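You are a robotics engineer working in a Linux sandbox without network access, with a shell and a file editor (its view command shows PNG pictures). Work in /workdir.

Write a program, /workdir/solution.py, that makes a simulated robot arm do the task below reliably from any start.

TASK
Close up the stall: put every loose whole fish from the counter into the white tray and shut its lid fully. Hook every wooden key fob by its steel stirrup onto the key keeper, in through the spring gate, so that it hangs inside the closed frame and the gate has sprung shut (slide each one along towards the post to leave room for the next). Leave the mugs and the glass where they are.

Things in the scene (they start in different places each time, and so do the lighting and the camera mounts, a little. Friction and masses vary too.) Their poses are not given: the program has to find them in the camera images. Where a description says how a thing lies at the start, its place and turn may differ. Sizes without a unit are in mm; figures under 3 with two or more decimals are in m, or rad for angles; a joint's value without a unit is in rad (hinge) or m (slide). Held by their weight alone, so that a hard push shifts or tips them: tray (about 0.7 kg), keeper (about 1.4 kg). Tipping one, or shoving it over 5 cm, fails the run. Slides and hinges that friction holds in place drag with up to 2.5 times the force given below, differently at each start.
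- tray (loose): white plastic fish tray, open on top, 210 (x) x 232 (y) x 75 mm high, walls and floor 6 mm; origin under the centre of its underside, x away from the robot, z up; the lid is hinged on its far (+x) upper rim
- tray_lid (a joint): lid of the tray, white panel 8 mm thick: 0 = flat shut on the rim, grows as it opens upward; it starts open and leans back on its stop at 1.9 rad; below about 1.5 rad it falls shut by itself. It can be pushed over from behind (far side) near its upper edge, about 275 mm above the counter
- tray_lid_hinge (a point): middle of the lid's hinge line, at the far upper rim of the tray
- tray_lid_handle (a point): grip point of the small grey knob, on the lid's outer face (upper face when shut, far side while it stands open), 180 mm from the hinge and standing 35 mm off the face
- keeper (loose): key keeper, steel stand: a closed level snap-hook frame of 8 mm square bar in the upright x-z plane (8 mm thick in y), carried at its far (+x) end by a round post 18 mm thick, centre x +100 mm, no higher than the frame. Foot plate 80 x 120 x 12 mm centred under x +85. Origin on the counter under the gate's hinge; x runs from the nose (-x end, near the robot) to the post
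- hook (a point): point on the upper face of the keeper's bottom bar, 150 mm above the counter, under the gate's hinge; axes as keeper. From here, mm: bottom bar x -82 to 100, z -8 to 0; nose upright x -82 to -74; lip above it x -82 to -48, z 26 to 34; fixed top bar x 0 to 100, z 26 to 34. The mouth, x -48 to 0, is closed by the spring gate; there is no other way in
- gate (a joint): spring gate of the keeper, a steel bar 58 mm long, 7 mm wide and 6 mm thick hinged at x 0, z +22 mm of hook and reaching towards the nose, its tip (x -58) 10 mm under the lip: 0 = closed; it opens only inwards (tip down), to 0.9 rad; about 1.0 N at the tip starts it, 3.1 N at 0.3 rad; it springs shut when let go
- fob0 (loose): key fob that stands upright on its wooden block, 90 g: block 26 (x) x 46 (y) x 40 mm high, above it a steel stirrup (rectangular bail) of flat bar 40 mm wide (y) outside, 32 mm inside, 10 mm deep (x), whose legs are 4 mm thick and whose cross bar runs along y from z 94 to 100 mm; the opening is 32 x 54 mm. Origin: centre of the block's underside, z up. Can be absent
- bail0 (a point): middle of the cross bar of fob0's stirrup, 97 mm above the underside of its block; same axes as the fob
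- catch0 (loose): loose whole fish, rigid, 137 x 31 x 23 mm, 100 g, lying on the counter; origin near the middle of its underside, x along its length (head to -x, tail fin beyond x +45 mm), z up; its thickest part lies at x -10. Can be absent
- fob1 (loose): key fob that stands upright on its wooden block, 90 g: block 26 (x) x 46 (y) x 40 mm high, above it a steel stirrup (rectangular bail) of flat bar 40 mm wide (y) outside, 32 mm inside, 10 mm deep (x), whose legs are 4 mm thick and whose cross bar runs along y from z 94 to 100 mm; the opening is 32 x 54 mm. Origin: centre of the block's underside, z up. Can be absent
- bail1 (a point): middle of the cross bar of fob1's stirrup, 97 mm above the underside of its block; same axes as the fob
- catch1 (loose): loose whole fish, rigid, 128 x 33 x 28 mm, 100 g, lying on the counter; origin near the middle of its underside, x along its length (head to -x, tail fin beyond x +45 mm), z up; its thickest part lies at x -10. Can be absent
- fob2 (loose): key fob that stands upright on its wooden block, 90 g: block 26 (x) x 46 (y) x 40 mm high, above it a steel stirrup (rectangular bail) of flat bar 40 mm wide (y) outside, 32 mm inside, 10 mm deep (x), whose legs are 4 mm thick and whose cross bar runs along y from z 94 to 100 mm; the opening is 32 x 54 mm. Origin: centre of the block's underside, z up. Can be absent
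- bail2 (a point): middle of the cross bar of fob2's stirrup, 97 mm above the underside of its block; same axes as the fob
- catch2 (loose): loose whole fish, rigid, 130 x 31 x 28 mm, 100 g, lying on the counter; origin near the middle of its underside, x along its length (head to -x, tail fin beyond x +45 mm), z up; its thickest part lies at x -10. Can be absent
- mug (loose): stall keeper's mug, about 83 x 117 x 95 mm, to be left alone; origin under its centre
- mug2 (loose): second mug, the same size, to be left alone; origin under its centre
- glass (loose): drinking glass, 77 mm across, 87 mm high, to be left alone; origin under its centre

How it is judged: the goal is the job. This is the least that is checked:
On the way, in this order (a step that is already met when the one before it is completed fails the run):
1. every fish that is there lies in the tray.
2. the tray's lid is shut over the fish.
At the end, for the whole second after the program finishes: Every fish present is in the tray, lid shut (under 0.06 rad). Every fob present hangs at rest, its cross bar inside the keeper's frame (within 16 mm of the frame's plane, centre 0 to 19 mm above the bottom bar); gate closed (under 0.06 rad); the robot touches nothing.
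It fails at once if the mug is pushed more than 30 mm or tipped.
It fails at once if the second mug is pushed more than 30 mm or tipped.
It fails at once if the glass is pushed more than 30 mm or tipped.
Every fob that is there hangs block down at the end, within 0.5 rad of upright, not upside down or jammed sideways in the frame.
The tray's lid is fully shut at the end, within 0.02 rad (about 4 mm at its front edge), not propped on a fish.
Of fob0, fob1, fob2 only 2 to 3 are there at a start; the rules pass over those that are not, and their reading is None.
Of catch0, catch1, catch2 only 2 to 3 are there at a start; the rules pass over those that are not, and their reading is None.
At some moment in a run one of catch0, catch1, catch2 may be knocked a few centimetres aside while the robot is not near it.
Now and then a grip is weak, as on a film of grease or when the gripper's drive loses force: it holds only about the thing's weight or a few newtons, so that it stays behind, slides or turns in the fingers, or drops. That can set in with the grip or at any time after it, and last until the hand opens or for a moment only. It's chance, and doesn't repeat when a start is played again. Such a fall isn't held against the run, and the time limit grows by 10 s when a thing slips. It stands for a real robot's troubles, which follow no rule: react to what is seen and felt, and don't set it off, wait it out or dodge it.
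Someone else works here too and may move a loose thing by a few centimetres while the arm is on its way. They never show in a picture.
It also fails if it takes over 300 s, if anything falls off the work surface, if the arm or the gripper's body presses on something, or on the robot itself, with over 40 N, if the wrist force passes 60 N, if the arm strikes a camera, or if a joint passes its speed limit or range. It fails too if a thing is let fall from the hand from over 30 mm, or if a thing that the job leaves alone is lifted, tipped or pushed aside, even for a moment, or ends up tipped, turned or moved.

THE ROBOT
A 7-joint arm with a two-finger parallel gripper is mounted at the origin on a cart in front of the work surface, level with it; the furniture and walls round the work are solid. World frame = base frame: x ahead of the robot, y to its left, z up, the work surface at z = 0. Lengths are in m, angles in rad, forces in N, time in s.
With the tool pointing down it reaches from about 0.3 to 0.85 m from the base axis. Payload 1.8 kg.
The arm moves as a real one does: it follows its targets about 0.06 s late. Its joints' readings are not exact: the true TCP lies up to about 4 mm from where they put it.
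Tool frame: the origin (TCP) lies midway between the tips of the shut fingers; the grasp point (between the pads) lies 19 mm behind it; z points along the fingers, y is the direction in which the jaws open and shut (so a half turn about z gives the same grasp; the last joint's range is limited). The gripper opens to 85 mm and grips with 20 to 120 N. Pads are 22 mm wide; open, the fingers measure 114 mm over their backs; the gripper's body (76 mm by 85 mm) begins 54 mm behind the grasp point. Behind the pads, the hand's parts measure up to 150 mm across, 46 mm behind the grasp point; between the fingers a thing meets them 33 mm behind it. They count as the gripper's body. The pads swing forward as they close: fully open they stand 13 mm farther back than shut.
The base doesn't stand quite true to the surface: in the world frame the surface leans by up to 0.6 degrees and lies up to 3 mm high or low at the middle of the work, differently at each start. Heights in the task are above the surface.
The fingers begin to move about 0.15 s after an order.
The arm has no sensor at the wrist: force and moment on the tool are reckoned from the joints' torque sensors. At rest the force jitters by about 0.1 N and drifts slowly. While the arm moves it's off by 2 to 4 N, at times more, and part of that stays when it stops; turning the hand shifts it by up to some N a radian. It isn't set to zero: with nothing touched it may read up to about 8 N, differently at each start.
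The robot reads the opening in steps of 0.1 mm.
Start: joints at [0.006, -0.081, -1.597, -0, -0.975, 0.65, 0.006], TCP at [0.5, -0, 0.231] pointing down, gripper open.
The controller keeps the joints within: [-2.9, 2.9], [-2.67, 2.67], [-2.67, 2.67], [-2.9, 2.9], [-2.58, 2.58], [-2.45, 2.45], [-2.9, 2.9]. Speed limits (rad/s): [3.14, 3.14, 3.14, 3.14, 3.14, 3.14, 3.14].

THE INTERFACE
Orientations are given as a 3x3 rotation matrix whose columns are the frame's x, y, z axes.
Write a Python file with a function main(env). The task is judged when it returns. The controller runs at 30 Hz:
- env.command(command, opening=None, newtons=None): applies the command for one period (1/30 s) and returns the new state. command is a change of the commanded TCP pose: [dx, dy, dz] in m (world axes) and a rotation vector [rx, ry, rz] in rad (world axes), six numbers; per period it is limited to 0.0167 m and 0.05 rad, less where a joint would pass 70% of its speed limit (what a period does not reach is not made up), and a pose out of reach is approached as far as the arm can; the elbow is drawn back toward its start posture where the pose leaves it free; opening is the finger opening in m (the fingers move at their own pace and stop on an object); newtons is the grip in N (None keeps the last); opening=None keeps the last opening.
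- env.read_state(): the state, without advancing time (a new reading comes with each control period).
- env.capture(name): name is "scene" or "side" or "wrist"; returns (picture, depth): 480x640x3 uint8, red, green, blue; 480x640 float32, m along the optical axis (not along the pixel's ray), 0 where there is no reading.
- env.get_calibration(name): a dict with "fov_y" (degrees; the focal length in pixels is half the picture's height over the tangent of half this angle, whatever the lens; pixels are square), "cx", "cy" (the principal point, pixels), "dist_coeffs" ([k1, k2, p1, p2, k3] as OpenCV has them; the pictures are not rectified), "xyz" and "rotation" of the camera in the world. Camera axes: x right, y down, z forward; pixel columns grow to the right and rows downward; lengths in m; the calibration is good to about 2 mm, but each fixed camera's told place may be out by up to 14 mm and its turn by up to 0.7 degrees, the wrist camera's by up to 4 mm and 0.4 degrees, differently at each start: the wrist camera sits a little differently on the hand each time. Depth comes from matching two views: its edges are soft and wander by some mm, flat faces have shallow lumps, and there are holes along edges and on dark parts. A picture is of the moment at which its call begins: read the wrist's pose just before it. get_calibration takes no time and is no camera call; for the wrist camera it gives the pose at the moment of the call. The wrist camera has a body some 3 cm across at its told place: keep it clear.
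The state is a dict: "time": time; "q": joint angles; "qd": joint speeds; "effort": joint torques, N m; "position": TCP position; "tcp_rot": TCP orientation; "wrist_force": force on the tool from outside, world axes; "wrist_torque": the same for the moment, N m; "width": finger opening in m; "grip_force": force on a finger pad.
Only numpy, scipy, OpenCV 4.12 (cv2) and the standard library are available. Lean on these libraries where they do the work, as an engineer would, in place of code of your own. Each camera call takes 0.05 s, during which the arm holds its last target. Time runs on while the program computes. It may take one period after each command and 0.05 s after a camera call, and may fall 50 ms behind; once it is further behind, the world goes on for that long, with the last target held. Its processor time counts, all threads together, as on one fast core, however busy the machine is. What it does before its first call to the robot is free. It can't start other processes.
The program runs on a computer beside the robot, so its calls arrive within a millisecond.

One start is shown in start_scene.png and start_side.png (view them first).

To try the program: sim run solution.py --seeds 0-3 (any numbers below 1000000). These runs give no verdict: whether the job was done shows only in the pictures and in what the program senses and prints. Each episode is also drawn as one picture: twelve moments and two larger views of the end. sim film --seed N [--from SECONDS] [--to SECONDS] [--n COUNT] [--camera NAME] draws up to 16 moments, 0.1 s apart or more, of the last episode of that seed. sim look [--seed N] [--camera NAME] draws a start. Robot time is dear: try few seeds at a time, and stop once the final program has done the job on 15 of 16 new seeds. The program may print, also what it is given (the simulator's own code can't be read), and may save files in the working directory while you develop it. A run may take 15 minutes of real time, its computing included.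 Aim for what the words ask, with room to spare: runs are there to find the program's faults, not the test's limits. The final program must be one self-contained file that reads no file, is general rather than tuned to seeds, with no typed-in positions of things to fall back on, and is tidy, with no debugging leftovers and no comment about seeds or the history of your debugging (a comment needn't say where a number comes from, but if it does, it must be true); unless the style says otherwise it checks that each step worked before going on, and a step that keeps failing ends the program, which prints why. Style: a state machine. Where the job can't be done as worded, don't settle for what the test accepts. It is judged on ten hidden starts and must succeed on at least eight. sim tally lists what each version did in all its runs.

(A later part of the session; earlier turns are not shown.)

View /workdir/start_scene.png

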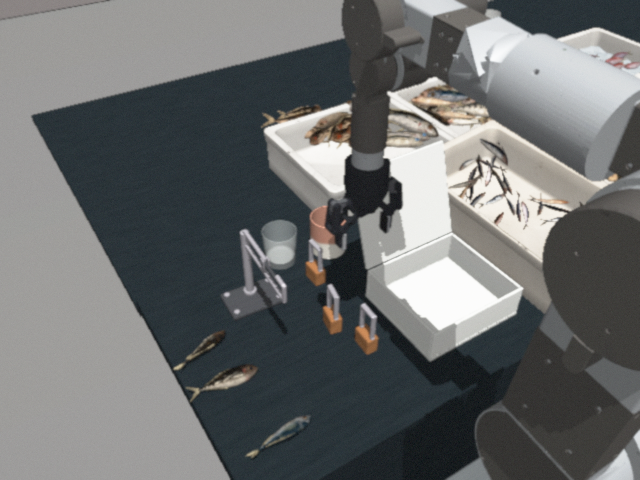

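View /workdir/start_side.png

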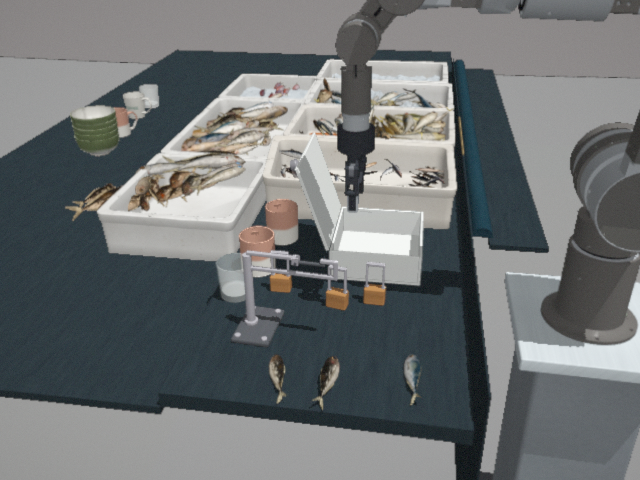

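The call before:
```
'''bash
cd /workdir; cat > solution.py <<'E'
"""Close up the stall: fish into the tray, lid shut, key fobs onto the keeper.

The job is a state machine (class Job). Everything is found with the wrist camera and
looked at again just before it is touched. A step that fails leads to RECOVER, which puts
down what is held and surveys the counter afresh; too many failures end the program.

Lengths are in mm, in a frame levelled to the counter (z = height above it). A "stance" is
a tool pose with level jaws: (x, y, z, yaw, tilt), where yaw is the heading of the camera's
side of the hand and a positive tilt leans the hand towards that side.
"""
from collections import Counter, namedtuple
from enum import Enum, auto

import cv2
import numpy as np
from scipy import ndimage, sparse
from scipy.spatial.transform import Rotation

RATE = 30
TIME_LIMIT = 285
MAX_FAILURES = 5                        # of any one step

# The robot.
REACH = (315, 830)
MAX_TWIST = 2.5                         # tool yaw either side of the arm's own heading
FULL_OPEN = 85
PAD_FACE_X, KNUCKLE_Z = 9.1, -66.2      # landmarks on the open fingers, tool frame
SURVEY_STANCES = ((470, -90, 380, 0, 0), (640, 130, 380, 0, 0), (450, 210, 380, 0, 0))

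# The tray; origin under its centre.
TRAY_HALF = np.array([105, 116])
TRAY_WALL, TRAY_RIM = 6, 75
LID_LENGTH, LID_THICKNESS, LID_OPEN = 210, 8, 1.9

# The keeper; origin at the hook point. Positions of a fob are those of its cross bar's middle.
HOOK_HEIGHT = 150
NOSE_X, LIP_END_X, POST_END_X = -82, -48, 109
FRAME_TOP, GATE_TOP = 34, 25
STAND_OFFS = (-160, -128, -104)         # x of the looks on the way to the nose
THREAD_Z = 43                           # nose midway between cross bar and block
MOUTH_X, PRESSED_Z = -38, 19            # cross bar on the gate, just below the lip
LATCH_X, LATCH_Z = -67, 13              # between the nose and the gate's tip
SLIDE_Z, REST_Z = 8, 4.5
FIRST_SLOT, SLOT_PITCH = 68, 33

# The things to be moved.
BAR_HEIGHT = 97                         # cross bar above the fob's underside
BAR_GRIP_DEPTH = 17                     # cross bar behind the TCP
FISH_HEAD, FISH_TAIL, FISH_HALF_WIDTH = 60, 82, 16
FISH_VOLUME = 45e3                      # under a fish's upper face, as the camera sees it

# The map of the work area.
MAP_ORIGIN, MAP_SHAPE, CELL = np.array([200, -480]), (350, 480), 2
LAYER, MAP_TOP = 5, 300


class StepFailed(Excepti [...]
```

        raise StepFailed("the fob is not where it should be in the hand")
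    bar = bar[bar[:, 2] < np.percentile(bar[:, 2], 20) + 2.5]
    top = np.array([ends(bar[:, 0], 2).mean(), 0, np.median(bar[:, 2])])
    block = block[np.linalg.norm((block - top)[:, ::2], axis=1) < 64]
    if len(block) < 40:
        raise StepFailed("the fob's block is not under its cross bar")
    lean = ends(np.arctan2(block[:, 0] - top[0], block[:, 2] - top[2])).mean()
    return Pose(Rotation.from_euler("YX", (lean, np.pi)).as_matrix(), top) @ upright(0, 0, -3, 0)


def lean_of(grasp):
    return np.arctan2(-grasp.R[0, 2], -grasp.R[2, 2])


class Scene:
    """What is known of the counter, kept up to date view by view."""

    def __init__(self, camera):
        self.camera = camera
        self.tray = self.keeper = None
        self.lid_open = True
        self.bare = np.zeros(MAP_SHAPE, np.uint8)       # where the counter itself has been seen
        self.inland = None                              # distance from the counter's edge
        self.clear()

    def clear(self):
        self.points, self.wood = np.empty((0, 3)), np.empty(0, bool)

    def forget(self, mask):
        self.points, self.wood = self.points[~mask], self.wood[~mask]

    def add(self, view, load=None):
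        """Replace what the view shows, leaving out the hand and its load."""
        self.forget(self.camera.covers(view, self.points))
        new = within(view.points, (*MAP_ORIGIN, -4), (*(MAP_ORIGIN + np.multiply(MAP_SHAPE, CELL)), MAP_TOP))
        jaw = np.c_[view.in_tool[:, 0], abs(view.in_tool[:, 1]), view.in_tool[:, 2]]
        new &= ~within(jaw, (-30, self.camera.arm.width() / 2 - 4, -200), (30, 90, 2)) & (jaw[:, 2] > -50)
        if load is not None:
            new &= ~within(view.in_tool, load.min(0) - 10, load.max(0) + 10)
        self.bare[cells(view.points[new & view.dark & (view.points[:, 2] < 4)])] = 1
        new = np.flatnonzero(new & (view.points[:, 2] > 3.5))
        new = new[thinned(view.points[new], 1.5)]
        self.points = np.vstack([self.points, view.points[new]])
        self.wood = np.r_[self.wood, view.wood[new]]

    def find_edges(self):
        solid = cv2.morphologyEx(self.bare, cv2.MORPH_OPEN, np.ones((7, 7)))
        counter = cv2.fillConvexPoly(np.zeros_like(solid), cv2.convexHull(cv2.findNonZero(solid)), 1)
        self.inland = CELL * cv2.distanceTransform(counter, cv2.DIST_L2, 3)

    def over_tray(self, points, margin):
        return np.all(abs(self.tray.inward(points)[:, :2]) < TRAY_HALF + margin, axis=1)

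    def on_lid(self, points):
        local = self.tray.inward(points)
        return within(local, (TRAY_HALF[0] - 20, -TRAY_HALF[1] - 20, TRAY_RIM + 8), (240, TRAY_HALF[1] + 20, 400))

    def on_keeper(self, points):
        local = self.keeper.inward(points)
        return (within(local, (NOSE_X - 20, -30, -110), (POST_END_X + 8, 30, 60))
                | within(local, (40, -65, -160), (130, 65, 16.5 - HOOK_HEIGHT))
                | within(local, (82, -18, -160), (118, 18, 0)))

    def contents(self):
        """Points of what lies in the tray."""
        inside = self.over_tray(self.points, -TRAY_WALL - 7) & ~self.on_lid(self.points)
        return self.points[inside & (self.points[:, 2] > TRAY_WALL + 5)]

    def loose_fish(self):
        """Fish on the counter, and any that would keep the lid from shutting."""
        low = ~self.on_keeper(self.points) & ~self.over_tray(self.points, 8)
        for fob in self.loose_fobs():
            low &= ~within(fob.pose.inward(self.points), (-28, -28, -105), (28, 28, 10))
        fish = find_fish(self.points[low], self.bare)
        contents = self.contents()
        for body in clusters(contents[contents[:, 2] > TRAY_RIM - 25], 8, 60):
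            if np.percentile(body[:, 2], 95) > TRAY_RIM - 6:
                fish.append(Fish(upright(*body[:, :2].mean(0), 0, main_axis(body[:, :2])), np.median(body[:, 2]) + 4))
        return fish

    def fish_in_tray(self):
        """About how many fish the tray holds, by their bulk."""
        heights = cv2.morphologyEx(height_map(self.contents()), cv2.MORPH_CLOSE, np.ones((2, 2)))
        return np.sum(heights[heights > 0] - TRAY_WALL) * CELL ** 2 / FISH_VOLUME

    def loose_fobs(self):
        local = self.keeper.inward(self.points)
        free = ~within(local, (NOSE_X - 20, -30, -100), (POST_END_X + 8, 30, 60)) & ~self.over_tray(self.points, 2)
        free &= ~within(local, (42, -63, -160), (128, 63, 15 - HOOK_HEIGHT))
        fobs = find_fobs(self.points[free], self.wood[free])
        return [fob for fob in fobs if self.inland[cells(fob.pose.p)] > 0]

    def free_space(self, without=None):
        """Room among all that has been seen; the thin parts are drawn in from their known shapes."""
        keep = self.points[:, 2] > np.where(self.over_tray(self.points, 0), TRAY_WALL + 6, 8)
        if without is not None:
            keep &= ~without
        tray = box((*-TRAY_HALF, TRAY_RIM), (*TRAY_HALF, TRAY_RIM), CELL)
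        if self.lid_open:
            lid = box((-LID_LENGTH, -TRAY_HALF[1], 0), (0, TRAY_HALF[1], 0), CELL)
            hinge = Pose(Rotation.from_euler("y", LID_OPEN).as_matrix(), (TRAY_HALF[0], 0, TRAY_RIM))
            tray = np.vstack([tray[(abs(tray[:, :2]) >= TRAY_HALF - TRAY_WALL).any(1)], hinge.outward(lid)])
        frame = box((NOSE_X, -4, FRAME_TOP), (POST_END_X, 4, FRAME_TOP), CELL)
        return FreeSpace(np.vstack([self.points[keep], self.tray.outward(tray), self.keeper.outward(frame)]))


# ---------------------------------------------------------------- the job

class State(Enum):
    CALIBRATE = auto()
    SURVEY = auto()
    CHOOSE = auto()
    PICK_FISH = auto()
    STOW_FISH = auto()
    SHUT_LID = auto()
    STAND_FOB = auto()
    PICK_FOB = auto()
    BRING_FOB = auto()
    REGRIP_FOB = auto()
    PRESS_GATE = auto()
    LATCH = auto()
    HANG_FOB = auto()
    INSPECT = auto()
    RECOVER = auto()
    DONE = auto()


class Job:
    """The state machine: each state is the method of its name, which returns the next state."""

    def __init__(self, env):
        self.env = env
        self.arm = Arm(env)
        self.camera = Camera(env, self.arm)
        self.scene = Scene(self.camera)
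        self.fish_count = self.fob_count = 0
        self.surveyed = False       # nothing has been handled since the last survey
        self.target = None          # the thing being dealt with
        self.load = None            # points of what is held, tool frame
        self.grasp = None           # pose of a held fob, tool frame
        self.bars = []              # (x, z) of the cross bars on the keeper

    def run(self):
        state, failures = State.CALIBRATE, Counter()
        while state is not State.DONE:
            now = self.env.read_state()["time"]
            if now > TIME_LIMIT:
                print(f"Stopped at {state.name}: out of time.")
                return
            try:
                state = getattr(self, state.name.lower())()
            except StepFailed as reason:
                print(f"{now:.0f} s, {state.name}: {reason}")
                failures[state] += 1
                if failures[state] >= MAX_FAILURES:
                    print(f"Stopped: {state.name} keeps failing: {reason}.")
                    return
                if state is not State.CALIBRATE:
                    state = State.RECOVER
        print(f"Done: {self.fish_count} fish under the shut lid, {len(self.bars)} fobs on the keeper.")

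    # ------------------------------------------------------------ shared moves

    def look(self):
        self.arm.settle(3)
        view = self.camera.look()
        self.scene.add(view, self.load)
        return view

    def travel(self, goal, heights=(215,), speed=250, opening=FULL_OPEN):
        """Go to a stance along a clear level path, at the lowest of the heights that has one."""
        arm, goal = self.arm, np.asarray(goal, float)
        start, space = arm.stance, self.scene.free_space()
        shape = hand_shape(opening) if self.load is None else np.vstack([hand_shape(arm.width()), self.load])
        turns = np.linspace(start, goal, int(np.linalg.norm((goal - start)[3:]) / 0.15) + 2)
        swept = underside(np.vstack([underside(shape @ tool_pose(turn).R.T) for turn in turns]))

        def near_edge(xy):
            return np.maximum(80 - self.scene.inland[cells(xy)], 0) / 10 * (self.load is not None)

        for height in (*heights, 260, 340):
            height = max(height, min(start[2], goal[2]))
            corners = space.route(swept, start[:2], goal[:2], height, near_edge)
            if corners is not None:
                break
        else:
            raise StepFailed("there is no clear path")
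        path = np.vstack([start[:2], *corners])
        along = np.r_[0, np.cumsum(np.linalg.norm(np.diff(path, axis=0), axis=1) + 1e-6)]
        stances = start + np.outer(along / along[-1], goal - start)
        stances[:, :2], stances[:, 2] = path, height
        stances[0, 2], stances[-1, 2] = max(height, start[2]), max(height, goal[2])
        for stance in (*stances, goal):
            if not np.allclose(stance, arm.stance, atol=0.01):
                arm.move(stance, speed)

    def best_stance(self, space, shape, options, roomy, least=3):
        """The best of (positions, yaw, tilt, penalties), by the room round the shape; or None."""
        best = -np.inf, None
        for positions, yaw, tilt, penalties in options:
            positions, yaw = np.atleast_2d(positions), wrap(yaw)
            gaps = space.gaps(shape @ tool_pose((0, 0, 0, yaw, tilt)).R.T, positions)
            scores = np.minimum(gaps, roomy) - penalties - abs(yaw - self.arm.stance[3])
            scores[(gaps < least) | ~reachable(positions[:, :2], yaw)] = -np.inf
            if scores.max() > best[0]:
                best = scores.max(), np.r_[positions[scores.argmax()], yaw, tilt]
        return best[1]

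    def close_in(self, find, plan, opening, hover):
        """Hover over the target until a fresh look confirms its place; then go down round it."""
        self.surveyed = False
        stance = plan()
        self.arm.move(raised(self.arm.stance, max(hover - self.arm.stance[2], 0)))
        self.arm.start_fingers(opening)
        for _ in range(4):
            self.travel(raised(stance, hover), (stance[2] + hover, 215), opening=max(opening, self.arm.width()))
            self.look()
            last = self.target.pose.p
            near = [thing for thing in find() if np.linalg.norm(thing.pose.p - last) < 80]
            if not near:
                raise StepFailed("the thing is no longer where it was seen")
            self.target = min(near, key=lambda thing: np.linalg.norm(thing.pose.p - last))
            aimed, stance = stance, plan()
            if np.linalg.norm(stance[:3] - aimed[:3]) < 12 and abs(stance - aimed)[3:].max() < 0.2:
                self.arm.move(raised(stance, 35), 150)
                self.arm.move(stance, 60, max_force=10)
                self.arm.settle(1.5)
                return
        raise StepFailed("the thing's place does not settle")

    def let_go(self, opening, rise=60):
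        self.arm.fingers(opening)
        self.load = self.grasp = None
        self.arm.move(raised(self.arm.stance, rise), 150)

    def put_down(self, yaws, tilt, opening):
        """Set the load on a free patch of the counter nearby."""
        height = 1.5 - (self.load @ tool_pose((0, 0, 0, 0, tilt)).R.T)[:, 2].min()
        positions = box((-240, -240, height), (240, 240, height), 16) + (*self.arm.stance[:2], 0)
        positions = positions[self.scene.inland[cells(positions)] > 65]
        seen = cv2.blur(self.scene.bare.astype(np.float32), (25, 25))[cells(positions)]
        penalties = np.linalg.norm(positions[:, :2] - self.arm.stance[:2], axis=1) / 10 + 20 * (1 - seen)
        stance = self.best_stance(self.scene.free_space(), np.vstack([hand_shape(opening), self.load]),
                                  [(positions, yaw, tilt, penalties) for yaw in yaws], roomy=35, least=8)
        if stance is None:
            raise StepFailed("there is no free place to put the load down")
        self.travel(raised(stance, 25), (height + 25, height + 60, height + 125), 150)
        self.arm.lower_onto(height)
        self.let_go(opening, 110)

    # ------------------------------------------------------------ looking and deciding

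    def calibrate(self):
        """Correct the camera's place on the hand, and level the frame to the counter."""
        arm = self.arm
        arm.fingers(FULL_OPEN)
        self.camera.calibrate()
        arm.move(np.r_[arm.stance[:2], SURVEY_STANCES[-1][2:]])
        arm.move(SURVEY_STANCES[-1])
        arm.settle(3)
        view = self.camera.look()
        counter = view.points[view.dark & (abs(view.points[:, 2]) < 15)]
        if len(counter) < 10000:
            raise StepFailed("the counter is not in view")
        slope_x, slope_y, height = fit_plane(counter[::20])
        arm.level = Pose(Rotation.from_rotvec((slope_y, -slope_x, 0)).as_matrix(), (0, 0, height)).inverse()
        arm.stance = np.r_[arm.level.outward(arm.sent.p), arm.stance[3:]]
        return State.SURVEY

    def survey(self):
        """Map the whole work area anew."""
        arm, scene = self.arm, self.scene
        arm.start_fingers(FULL_OPEN)
        arm.move(np.r_[arm.stance[:2], SURVEY_STANCES[0][2] - 50 * (arm.stance[2] < 330), arm.stance[3:]])
        scene.clear()
        for stance in SURVEY_STANCES[::1 if arm.stance[1] < 50 else -1]:
            arm.move(stance, 300)
            self.look()
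        scene.find_edges()
        if scene.tray is not None:
            top = scene.points[scene.over_tray(scene.points, -20), 2]
            scene.lid_open = np.mean(top > TRAY_RIM) < 0.5
        if scene.lid_open:
            scene.tray = find_tray(scene.points, scene.tray) or scene.tray
        if scene.tray is None:
            raise StepFailed("the tray is not to be seen")
        keeper = find_keeper(scene.points[~scene.on_lid(scene.points)])
        if keeper is None:
            raise StepFailed("the keeper is not to be seen")
        scene.keeper = keeper
        if self.fob_count:
            self.view_keeper()
        self.fish_count = self.fish_count or len(scene.loose_fish())
        self.surveyed = True
        return State.CHOOSE

    def view_keeper(self):
        """Measure the keeper and what hangs on it from close above."""
        keeper = self.scene.keeper
        self.arm.start_fingers(FULL_OPEN)
        self.travel(np.r_[keeper.outward((25, 0, 125)), keeper.yaw, 0])
        view = self.look()
        keeper = find_keeper(view.points[view.in_tool[:, 2] > 20], keeper)
        if keeper is None:
            raise StepFailed("the keeper is not where it was seen")
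        self.scene.keeper = keeper
        self.bars = bars_on_keeper(view.points, keeper)
        return view

    def choose(self):
        """Decide what comes next: fish, then the lid, then fobs."""
        scene = self.scene
        if scene.lid_open:
            fish = scene.loose_fish()
            if fish:
                self.target = min(fish, key=lambda one: one.pose.p[0])
                return State.PICK_FISH
            if not self.surveyed:
                return State.SURVEY
            if scene.fish_in_tray() < max(self.fish_count, 1) - 0.6:
                raise StepFailed("a fish is neither in the tray nor on the counter")
            return State.SHUT_LID
        if not self.fob_count:
            self.fob_count = len(scene.loose_fobs())
            self.view_keeper()
        unfinished = [(x, z) for x, z in self.bars if z > 14 or x < -12]
        if unfinished:
            self.target = max(unfinished)
            return State.REGRIP_FOB
        fobs = scene.loose_fobs()
        if not fobs:
            return State.INSPECT if self.surveyed else State.SURVEY
        self.target = min(fobs, key=lambda fob: (not fob.standing, np.linalg.norm(
            scene.keeper.inward(fob.pose.p)[:2] - (STAND_OFFS[1], 0))))
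        return State.PICK_FOB if self.target.standing else State.STAND_FOB

    def inspect(self):
        """Check the finished job, and wait clear of it while the fobs come to rest."""
        if not gate_is_shut(self.view_keeper().points, self.scene.keeper):
            raise StepFailed("the gate is not shut")
        if len(self.bars) < max(self.fob_count, 1):
            raise StepFailed("a fob is neither on the keeper nor on the counter")
        self.arm.wait(2)
        return State.DONE

    def recover(self):
        """Put down what is still held, and get the hand clear."""
        arm = self.arm
        if self.load is None or arm.width() < 12:
            self.let_go(min(arm.width() + 16, FULL_OPEN) if arm.width() > 12 else 0)
        elif self.is_threaded():
            x, _, z = self.held_bar()
            rest = REST_Z if z < 15 else z if z < 27 else GATE_TOP + 4 if LIP_END_X + 5 < x < -10 else FRAME_TOP + 4
            arm.lower_onto(arm.stance[2] - max(z - rest, 0))
            self.let_go(56)
        else:
            if self.grasp is not None and self.held_bar()[0] > STAND_OFFS[0] and arm.stance[2] > HOOK_HEIGHT:
                arm.move(self.stance_for(STAND_OFFS[0], THREAD_Z), 100)
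            tilt = arm.stance[4] if self.grasp is None else lean_of(self.grasp)
            self.put_down([arm.stance[3]], tilt, arm.width() + 16)
        return State.SURVEY

    # ------------------------------------------------------------ fish and lid

    def plan_fish_grasp(self):
        fish, scene = self.target, self.scene
        own = within(fish.pose.inward(scene.points), (-FISH_TAIL, -20, 0), (FISH_TAIL, 20, fish.top + 15))
        shifts = np.array([0, -8, 8, -16, 16])
        tips = fish.pose.outward(np.c_[shifts, 0 * shifts, np.full(5, max(fish.top - 24, 4))])
        options = [(tips + (0, 0, 9 * abs(tilt)), fish.pose.yaw + flip, tilt, abs(shifts) / 2 + 20 * abs(tilt))
                   for flip in (0, np.pi) for tilt in (0, -0.25, 0.25, -0.5, 0.5)]
        for opening in (56, 42):
            stance = self.best_stance(scene.free_space(own), hand_shape(opening), options, roomy=14, least=2)
            if stance is not None:
                self.arm.start_fingers(opening)
                return stance
        raise StepFailed("there is no room for the hand round the fish")

    def pick_fish(self):
        arm, scene = self.arm, self.scene
        self.close_in(scene.loose_fish, self.plan_fish_grasp, 56, hover=85)
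        arm.grip(16, 44, 45)
        fish = self.target
        body = box((-FISH_HEAD, -FISH_HALF_WIDTH, 0), (FISH_TAIL, FISH_HALF_WIDTH, 24), 4)
        body[:, 1] *= np.interp(body[:, 0], (-FISH_HEAD, -35, 15, 55, FISH_TAIL), (0.4, 1, 1, 0.4, 1))
        self.load = arm.pose().inward(fish.pose.outward(body + (0, 0, max(fish.top - 28, 0))))
        scene.forget(within(fish.pose.inward(scene.points), (-FISH_TAIL, -22, 0), (FISH_TAIL + 8, 22, fish.top + 15)))
        arm.move(raised(arm.stance, 45), 120)
        if self.fish_sag(self.look()) > 10:
            raise StepFailed("the fish has turned in the fingers")
        return State.STOW_FISH

    def fish_sag(self, view):
        """How far the held fish hangs below where it was gripped; the load is made to match."""
        ahead = view.in_tool[within(view.in_tool, (16, -8, -60), (40, 8, 35))]
        expected = self.load[within(self.load, (16, -8, -60), (40, 8, 35)), 2]
        if len(ahead) < 50 or not len(expected):
            sag = 45
        else:
            sag = 2.5 * max(abs(np.median(ahead[:, 2]) - expected.min() - 2) - 6, 0)
        if sag > 10:
            self.load = np.vstack([self.load, self.load + (0, 0, min(sag, 45))])
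        return sag

    def plan_fish_place(self):
        """A stance that lays the fish low in the tray, and towards a corner to leave room."""
        tray, tilt = self.scene.tray, self.arm.stance[4]
        below = -(self.load @ tool_pose((0, 0, 0, 0, tilt)).R.T)[:, 2].min()
        spots = box((-56, -64, TRAY_WALL + below), (56, 64, TRAY_WALL + below), 4)
        central = -np.linalg.norm(spots[:, :2], axis=1) / 15
        shape, space = np.vstack([hand_shape(self.arm.width() + 10), self.load]), self.scene.free_space()
        for drop in (5, 11, 17, 23, 32):
            options = [(tray.outward(spots + (0, 0, drop)), tray.yaw + quarter * np.pi / 2, tilt, central)
                       for quarter in range(4)]
            stance = self.best_stance(space, shape, options, roomy=9, least=4)
            if stance is not None:
                return stance
        raise StepFailed("there is no room for the fish in the tray")

    def stow_fish(self):
        arm, scene = self.arm, self.scene
        before, stance = scene.fish_in_tray(), self.plan_fish_place()
        self.travel(raised(stance, TRAY_RIM + 20), (stance[2] + TRAY_RIM + 20, 140, 225), 200)
        view = self.look()
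        sag = self.fish_sag(view)
        tray = find_tray(view.points[view.in_tool[:, 2] > 15], scene.tray) or scene.tray
        if np.linalg.norm(tray.p - scene.tray.p) > 8 or sag > 10:
            scene.tray = tray
            arm.move(raised(arm.stance, 40))
        stance = self.plan_fish_place()
        self.travel(np.r_[stance[:2], arm.stance[2], stance[3:]], (arm.stance[2], 140))
        arm.move(raised(stance, 30), 120, max_force=12)
        arm.lower_onto(stance[2])
        self.let_go(arm.width() + 10, 90)
        arm.start_fingers(FULL_OPEN)
        self.travel(np.r_[scene.tray.outward((0, 0, 260)), stance[3], 0])
        self.look()
        scene.tray = find_tray(scene.points, scene.tray) or scene.tray
        if scene.fish_in_tray() < before + 0.4:
            raise StepFailed("the fish is not in the tray")
        return State.CHOOSE

    def shut_lid(self):
        """Push the lid over from behind, beside its knob, and check that it lies flat."""
        arm, scene = self.arm, self.scene
        self.surveyed = False
        arm.start_fingers(0, 30)

        def stance(x, z):
            return np.r_[scene.tray.outward((TRAY_HALF[0] + x, 55, z)), scene.tray.yaw, 0]

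        arm.move(stance(-40, 350), 300)
        self.look()
        scene.tray = find_tray(scene.points, scene.tray) or scene.tray
        behind = 45 - LID_LENGTH * np.cos(LID_OPEN)
        arm.move(stance(behind, 330))
        arm.move(stance(behind, 256), 120, max_force=12)
        arm.move(stance(-40, 258), 90)
        arm.wait(0.5)
        arm.start_fingers(FULL_OPEN)
        arm.move(np.r_[scene.tray.outward((30, 0, 300)), scene.tray.yaw, 0])
        lid = scene.tray.inward(self.look().points)
        lid = lid[within(lid, (-85, -95, TRAY_RIM), (85, 95, TRAY_RIM + 60))]
        if len(lid) < 5000:
            raise StepFailed("the lid did not fall")
        slope, _, height = fit_plane(lid[::10])
        if slope < -0.015 or height > TRAY_RIM + LID_THICKNESS + 3:
            raise GiveUp("the lid does not lie flat on the rim")
        return State.SURVEY

    # ------------------------------------------------------------ fobs

    def own_points(self, fob):
        return within(fob.pose.inward(self.scene.points), (-18 - 10 * (not fob.standing), -28, -103), (28 - 10 * fob.standing, 28, 9))

    def plan_fob_grasp(self):
        """Pads on the outsides of the stirrup's legs, so that the fingers can straddle the frame."""
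        bar, options = self.target.pose, []
        if not self.target.standing:
            raise StepFailed("the fob has fallen over")
        for flip in (0, np.pi):
            for tilt in (0, -0.2, 0.2, -0.35):
                along = tool_pose((0, 0, 0, bar.yaw + flip, tilt)).R[:, 2]
                options.append((bar.p + BAR_GRIP_DEPTH * along, bar.yaw + flip, tilt, 30 * abs(tilt)))
        space = self.scene.free_space(self.own_points(self.target))
        stance = self.best_stance(space, hand_shape(62), options, roomy=12)
        if stance is None:
            raise StepFailed("there is no room for the hand round the fob")
        return stance

    def measure_grasp(self):
        view = self.look()
        self.grasp = fob_in_hand(view)
        self.load = self.grasp.outward(FOB_SHAPE)
        return view

    def check_grasp(self):
        """Look at the held fob; it must sit well enough in the fingers to be worked with."""
        view = self.measure_grasp()
        x, _, z = self.grasp.p
        if abs(x) > 7 or abs(z + BAR_GRIP_DEPTH) > 7 or abs(lean_of(self.grasp)) > 0.45:
            raise StepFailed("the fob has shifted in the fingers")
        return view

    def pick_fob(self):
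        arm, scene = self.arm, self.scene
        self.close_in(scene.loose_fobs, self.plan_fob_grasp, 62, hover=70)
        arm.grip(35, 45, 60)
        scene.forget(self.own_points(self.target))
        self.load = arm.pose().inward(self.target.pose.outward(FOB_SHAPE))
        arm.move(raised(arm.stance, 22), 60)
        self.check_grasp()
        return State.BRING_FOB

    def plan_block_grasp(self):
        """Pads on a fallen fob's block, the hand leaning over the stirrup."""
        fob = self.target.pose
        if self.target.standing:
            raise StepFailed("the fob is not lying down")
        heading, rise = np.arctan2(fob.R[1, 2], fob.R[0, 2]), np.arcsin(fob.R[2, 2])
        options = []
        for side, yaw in ((1, heading), (-1, heading + np.pi)):
            for lean in (0.8, 0.65, 0.5):
                along = tool_pose((0, 0, 0, yaw, side * lean)).R[:, 2]
                tip = fob.outward((0, 0, 24 - BAR_HEIGHT)) + 10 * along
                tip[2] = max(tip[2], 11)
                options.append((tip, yaw, side * lean, 25 * (0.8 - lean - rise) + 3 * side))
        space = self.scene.free_space(self.own_points(self.target))
        stance = self.best_stance(space, hand_shape(66), options, roomy=12)
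        if stance is None:
            raise StepFailed("there is no room for the hand round the fallen fob")
        return stance

    def stand_fob(self):
        """Pick a fallen fob up by its block, turn it upright and set it down again."""
        arm, scene = self.arm, self.scene
        self.close_in(scene.loose_fobs, self.plan_block_grasp, 66, hover=80)
        arm.grip(22, 52, 60)
        scene.forget(self.own_points(self.target))
        grasp = arm.pose().inverse() @ self.target.pose
        self.load = grasp.outward(FOB_SHAPE)
        arm.move(raised(arm.stance, 45), 100)
        tilt = lean_of(grasp)
        outwards = np.arctan2(arm.stance[1], arm.stance[0]) + np.pi * (tilt > 0)
        self.put_down(outwards + np.array([0, -0.8, 0.8, -1.5, 1.5]), tilt, arm.width() + 20)
        return State.SURVEY

    def held_bar(self):
        return self.scene.keeper.inward(self.arm.pose().outward(self.grasp.p))

    def is_threaded(self):
        return self.grasp is not None and within(self.held_bar()[None], (NOSE_X + 3, -16, -5), (100, 16, 60))[0]

    def stance_for(self, x, z):
        """The stance that holds the fob upright with its cross bar at (x, z) of the keeper."""
        keeper, tilt = self.scene.keeper, lean_of(self.grasp)
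        offset = tool_pose((0, 0, 0, keeper.yaw, tilt)).outward(self.grasp.p)
        return np.r_[keeper.outward((x, 0, z)) - offset, keeper.yaw, tilt]

    def guide(self, x, z, speed):
        self.arm.move(self.stance_for(x, z), speed, max_force=11)
        self.arm.settle()

    def track_keeper(self, view):
        """Measure the keeper again, in the picture that shows the held fob; how far off it was."""
        clear = (view.in_tool[:, 2] > -45) & (abs(view.in_tool[:, 0] - self.grasp.p[0]) > 16)
        keeper = find_keeper(view.points[clear], self.scene.keeper)
        if keeper is None:
            return np.inf
        nose = (NOSE_X, 0, 0)
        shift = np.linalg.norm(keeper.outward(nose) - self.scene.keeper.outward(nose))
        self.scene.keeper = keeper
        return shift

    def bring_fob(self):
        """Carry the fob low to the nose, line it up, and thread the stirrup over the lip."""
        low = self.arm.stance[2]
        self.travel(self.stance_for(STAND_OFFS[0], THREAD_Z), (low, low + 30, low + 95, low + 125), 130)
        for x in STAND_OFFS:
            self.guide(x, THREAD_Z, 100)
            shift = self.track_keeper(self.check_grasp())
        for _ in range(3):
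            if shift < 2.5:
                break
            self.guide(STAND_OFFS[-1], THREAD_Z, 60)
            shift = self.track_keeper(self.check_grasp())
        else:
            raise StepFailed("the keeper's nose cannot be lined up")
        self.guide(STAND_OFFS[-1], THREAD_Z, 60)
        self.guide(MOUTH_X, THREAD_Z, 50)
        return State.PRESS_GATE

    def regrip_fob(self):
        """Take hold of a fob that was left part of the way on the keeper, and go on from there."""
        arm, keeper = self.arm, self.scene.keeper
        self.surveyed = False
        x, z = self.target
        stance = np.r_[keeper.outward((x, 0, z - BAR_GRIP_DEPTH)), keeper.yaw, 0]
        arm.start_fingers(66)
        self.travel(raised(stance, 70))
        arm.move(stance, 60, max_force=10)
        arm.settle()
        arm.grip(35, 45, 60)
        self.bars.remove(self.target)
        self.load = FOB_SHAPE * (1, -1, -1) - (0, 0, BAR_GRIP_DEPTH)
        self.grasp = Pose(np.diag((1, -1, -1)), (0, 0, -BAR_GRIP_DEPTH))
        view = self.check_grasp()
        if z < 14 and (x > -50 or gate_is_shut(view.points, keeper)):
            return State.HANG_FOB
        if z < 26 and x < LIP_END_X + 4:
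            return State.LATCH
        self.guide(x, max(z + 2, THREAD_Z - 2), 30)
        self.guide(MOUTH_X, THREAD_Z - 2, 50)
        return State.PRESS_GATE

    def press_gate(self):
        """Press the gate down with the cross bar until that is below the lip."""
        self.check_grasp()
        self.guide(MOUTH_X, PRESSED_Z, 25)
        self.check_grasp()
        if self.held_bar()[2] > PRESSED_Z + 2:
            self.guide(MOUTH_X, PRESSED_Z, 15)
            self.check_grasp()
        if self.held_bar()[2] > PRESSED_Z + 2.5:
            raise StepFailed("the cross bar did not get below the lip")
        return State.LATCH

    def latch(self):
        """Draw the cross bar under the lip and off the gate's tip, so that the gate springs shut."""
        for further in (0, 1.5, 3):
            self.guide(LATCH_X - further, LATCH_Z, 25)
            view = self.check_grasp()
            if gate_is_shut(view.points, self.scene.keeper) and self.held_bar()[2] < GATE_TOP - 6:
                return State.HANG_FOB
        raise StepFailed("the gate did not spring shut")

    def hang_fob(self):
        """Slide the fob along under the gate towards the post, and leave it hanging there."""
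        x = self.held_bar()[0]
        slot = min([FIRST_SLOT] + [other - SLOT_PITCH for other, _ in self.bars if other > x])
        expected = len(self.bars) + 1
        self.guide(max(x, LATCH_X), SLIDE_Z, 25)
        self.guide(max(slot, 0), SLIDE_Z, 60)
        self.measure_grasp()
        self.guide(max(slot, 0), REST_Z, 15)
        self.let_go(58)
        view = self.view_keeper()
        if len(self.bars) < expected or not gate_is_shut(view.points, self.scene.keeper):
            raise StepFailed("the fob is not hanging inside the shut frame")
        return State.CHOOSE


def main(env):
    Job(env).run()
E
python3 - <<'E'
s=open('/workdir/solution.py').read()
s=s.replace("from scipy import ndimage, sparse\n","from scipy import ndimage, sparse, spatial\nfrom scipy.sparse import csgraph\n")
s=s.replace('''class Bump(StepFailed):''','''class GiveUp(Exception):
    """Something is wrong that trying again would not put right."""


class Bump(StepFailed):''')
s=s.replace('''        seconds = max(distance / speed, angle / 0.8, np.sqrt(distance / 250), np.sqrt(angle))
        phase = np.linspace(0, 1, int(seconds * RATE) + 4)[1:]
        path = start + np.outer(phase - np.sin(2 * np.pi * phase) / (2 * np.pi) / 2
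                                - (np.sin(2 * np.pi * phase) / (2 * np.pi)) / 2 * (angle < 0.3), change)
''','''        seconds = max(distance / speed, angle / 0.85, np.sqrt(distance / 200), np.sqrt(angle))
        phase = np.linspace(0, 1, int(seconds * RATE) + 4)[1:]
        path = start + np.outer(phase ** 2 * (3 - 2 * phase), change)
''')
s=s.replace('''                    state = State.RECOVER
''','''                    state = State.RECOVER
            except GiveUp as reason:
                print(f"Stopped at {state.name}: {reason}.")
                return
''')
open('/workdir/solution.py','w').write(s)
E
cat > off.py <<'E'
import pickle,glob,time,numpy as np,cv2
import solution as S
np.set_printoptions(precision=2,suppress=True,linewidth=200)
class Env:
    def __init__(s,sh): s.sh=sh;s.k=0
    def read_state(s): return s.sh[s.k]['st']
    def get_calibration(s,n): return s.sh[s.k]['c']
    def capture(s,n): return s.sh[s.k]['im'],s.sh[s.k]['d']
    def command(s,*a): pass
def draw(sc,things=()):
    H=S.height_map(sc.points);h=cv2.applyColorMap((np.clip(H/200,0,1)*255).astype('u1'),cv2.COLORMAP_TURBO)
    h[(H==0)&(sc.bare==0)]=0;h[S.cells(sc.points[sc.wood])]=(255,0,255)
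    h=cv2.resize(h,None,fx=2,fy=2,interpolation=cv2.INTER_NEAREST)
    px=lambda p:tuple(int(v) for v in (p[:2]-S.MAP_ORIGIN)[::-1])
    for P in things:
        cv2.line(h,px(P.p),px(P.outward((40,0,0))),(255,255,255));cv2.circle(h,px(P.p),3,(255,255,255))
    if sc.tray: cv2.polylines(h,[np.array([px(sc.tray.outward((a*105,b*116,0))) for a,b in((1,1),(1,-1),(-1,-1),(-1,1))])],True,(255,255,255))
    return h[::-1,::-1]
if __name__=='__main__':
  V=[]
  for f in sorted(glob.glob('d/ex2*')):
    e=Env(pickle.load(open(f,'rb')));j=S.Job(e);j.camera.calibrate();print(f,j.camera.offset)
    e.k=2;v=j.camera.look();c=v.points[v.dark&(abs(v.points[:,2])<15)];a,b,h=S.fit_plane(c[::20]);print(len(c),a*1e3,b*1e3,h)
    j.arm.level=S.Pose(S.Rotation.from_rotvec((b,-a,0)).as_matrix(),(0,0,h)).inverse()
    sc=j.scene;t=time.time()
    for e.k in range(3): sc.add(j.camera.look())
    t1=time.time();sc.find_edges();sc.tray=S.find_tray(sc.points);t2=time.time();sc.keeper=S.find_keeper(sc.points[~sc.on_lid(sc.points)])
    fi=sc.loose_fish();fo=sc.loose_fobs();t3=time.time();sp=sc.free_space();print('t',t1-t,t2-t1,t3-t2,time.time()-t3,len(sc.points))
    print('tray',sc.tray.p,sc.tray.yaw,'keeper',sc.keeper.p,sc.keeper.yaw)
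    for e.k in (3,4,5):
        v=j.camera.look();k=S.find_keeper(v.points[v.in_tool[:,2]>5],sc.keeper);print('   k',k.p,k.yaw,S.gate_is_shut(v.points,k),S.bars_on_keeper(v.points,k))
    H=S.height_map(sc.points)
    for x in fi: 
        m=S.within(x.pose.inward(sc.points),(-80,-25,5),(85,25,40));print(' fish',x.pose.p,x.pose.yaw,x.top,S.height_map(sc.points[m]).sum()*4)
    for x in fo: print(' fob',x.pose.p,x.pose.yaw,x.standing)
    V.append(draw(sc,[sc.keeper]+[x.pose for x in fi+fo]))
  cv2.imwrite('a.png',np.vstack([np.hstack(V[:2]),np.hstack(V[2:])]))
E
python3 off.py
```

View /workdir/a.png

```text
d/ex2_33440.pkl [ 2.59  0.41 -3.21]
104557 12.861696669504989 3.4698927009841967 -8.155406921482646
t 0.4426388740539551 2.46882963180542 0.20284485816955566 0.7648823261260986 109943
tray [ 505. -127.    0.] 0.014999999999999444 keeper [533.34 171.47 148.35] 0.054198799149199964
   k [533.35 169.77 148.73] 0.08134313099074846 False []
   k [534.98 171.57 149.41] 0.08457304639023547 True []
   k [533.17 169.55 149.14] 0.08411372114599182 True []
 fish [ 235.82 -106.71    0.  ] -1.4772899217403297 60.057037 38549.21
 fish [426.2  284.07   0.  ] 1.7118693702320118 24.163967 42097.895
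 fish [614.69 291.35   0.  ] 1.7431613965578643 23.798481 53282.91
 fob [478.56  95.65  95.49] -1.633066106887076 True
 fob [595.17  50.07  95.39] -1.6725812825621733 True
d/ex2_34827.pkl [ 1.97  1.41 -3.9 ]
113560 -4.80044868499507 1.3994872865032357 5.958274564852364
t 0.2730114459991455 1.8938627243041992 0.15138459205627441 0.5870065689086914 117029
tray [ 461. -167.    0.] -0.030000000000000495 keeper [545.01 174.32 148.82] 0.03738374962245678
   k [545.78 173.11 149.61] 0.06768044435186821 False []
   k [546.23 175.48 150.31] 0.07566636395063749 True []
   k [544.67 175.22 150.08] 0.061003710274951155 True []
 fish [229.87 257.49   0.  ] -1.4402306923555623 60.572037 29523.285
 fish [414.34 284.18   0.  ] 1.6263995074459148 22.93925 38797.08
 fish [500.43 282.66   0.  ] 1.6821322725208225 24.004519 44483.94
 fish [613.35 291.85   0.  ] 1.784470489378895 23.22839 60031.766
 fob [461.4   50.5   95.64] -2.0566624479893627 True
 fob [531.23  12.92  96.1 ] -1.711971228486568 True
d/ex2_36738.pkl [ 0.42 -2.44 -1.8 ]
99289 -5.514924921489797 -1.1913161606228184 4.373953770266635
t 0.31536340713500977 2.3405866622924805 0.1805257797241211 0.7030446529388428 112160
tray [ 497. -101.    0.] 0.10499999999999932 keeper [524.12 186.15 148.74] 0.004472084907232572
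   k [523.64 185.52 149.29] 0.027728850429246 True []
   k [524.04 186.66 149.83] 0.028263119249650408 False []
   k [522.88 185.5  149.95] 0.03442289720448949 True []
 fish [ 235.55 -197.54    0.  ] -1.5037687274425786 61.45847 24981.176
 fish [420.73 287.3    0.  ] 1.4474713096347265 24.771166 43794.28
 fish [497.86 292.98   0.  ] 1.510416400084102 23.229158 36144.36
 fob [458.12  97.25  96.18] -1.6861426695015964 True
 fob [615.5   61.42  95.16] -1.8516169367908446 True
d/ex2_36740.pkl [ 5.25  1.18 -0.26]
94879 4.32388284974627 5.262683488214537 1.1553319881941677
t 0.26601672172546387 2.0312013626098633 0.1952970027923584 0.7018721103668213 112561
tray [489. -99.   0.] -0.0600000000000005 keeper [567.15 137.84 147.44] -0.1478013955535891
   k [567.86 139.69 147.2 ] -0.12655134640099963 True []
   k [568.06 141.54 147.63] -0.12340554589602873 True []
   k [566.79 138.75 147.51] -0.1478013955535891 True []
 fish [ 239.09 -151.57    0.  ] -1.5526601172263732 60.392155 35949.082
 fish [547.6  242.99   0.  ] 1.7395508317681492 24.296577 46936.9
 fish [607.29 283.02   0.  ] 1.5578756675965204 24.144463 40954.223
 fob [420.94  90.29  95.09] -1.4578599254816993 True
 fob [547.82  97.87  95.68] -1.337218449915503 True
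/workdir/solution.py:358: RuntimeWarning: overflow encountered in multiply
  CELL * cv2.distanceTransform((heights <= max(z - 2, 0)).astype(np.uint8), cv2.DIST_L2, 3)
```

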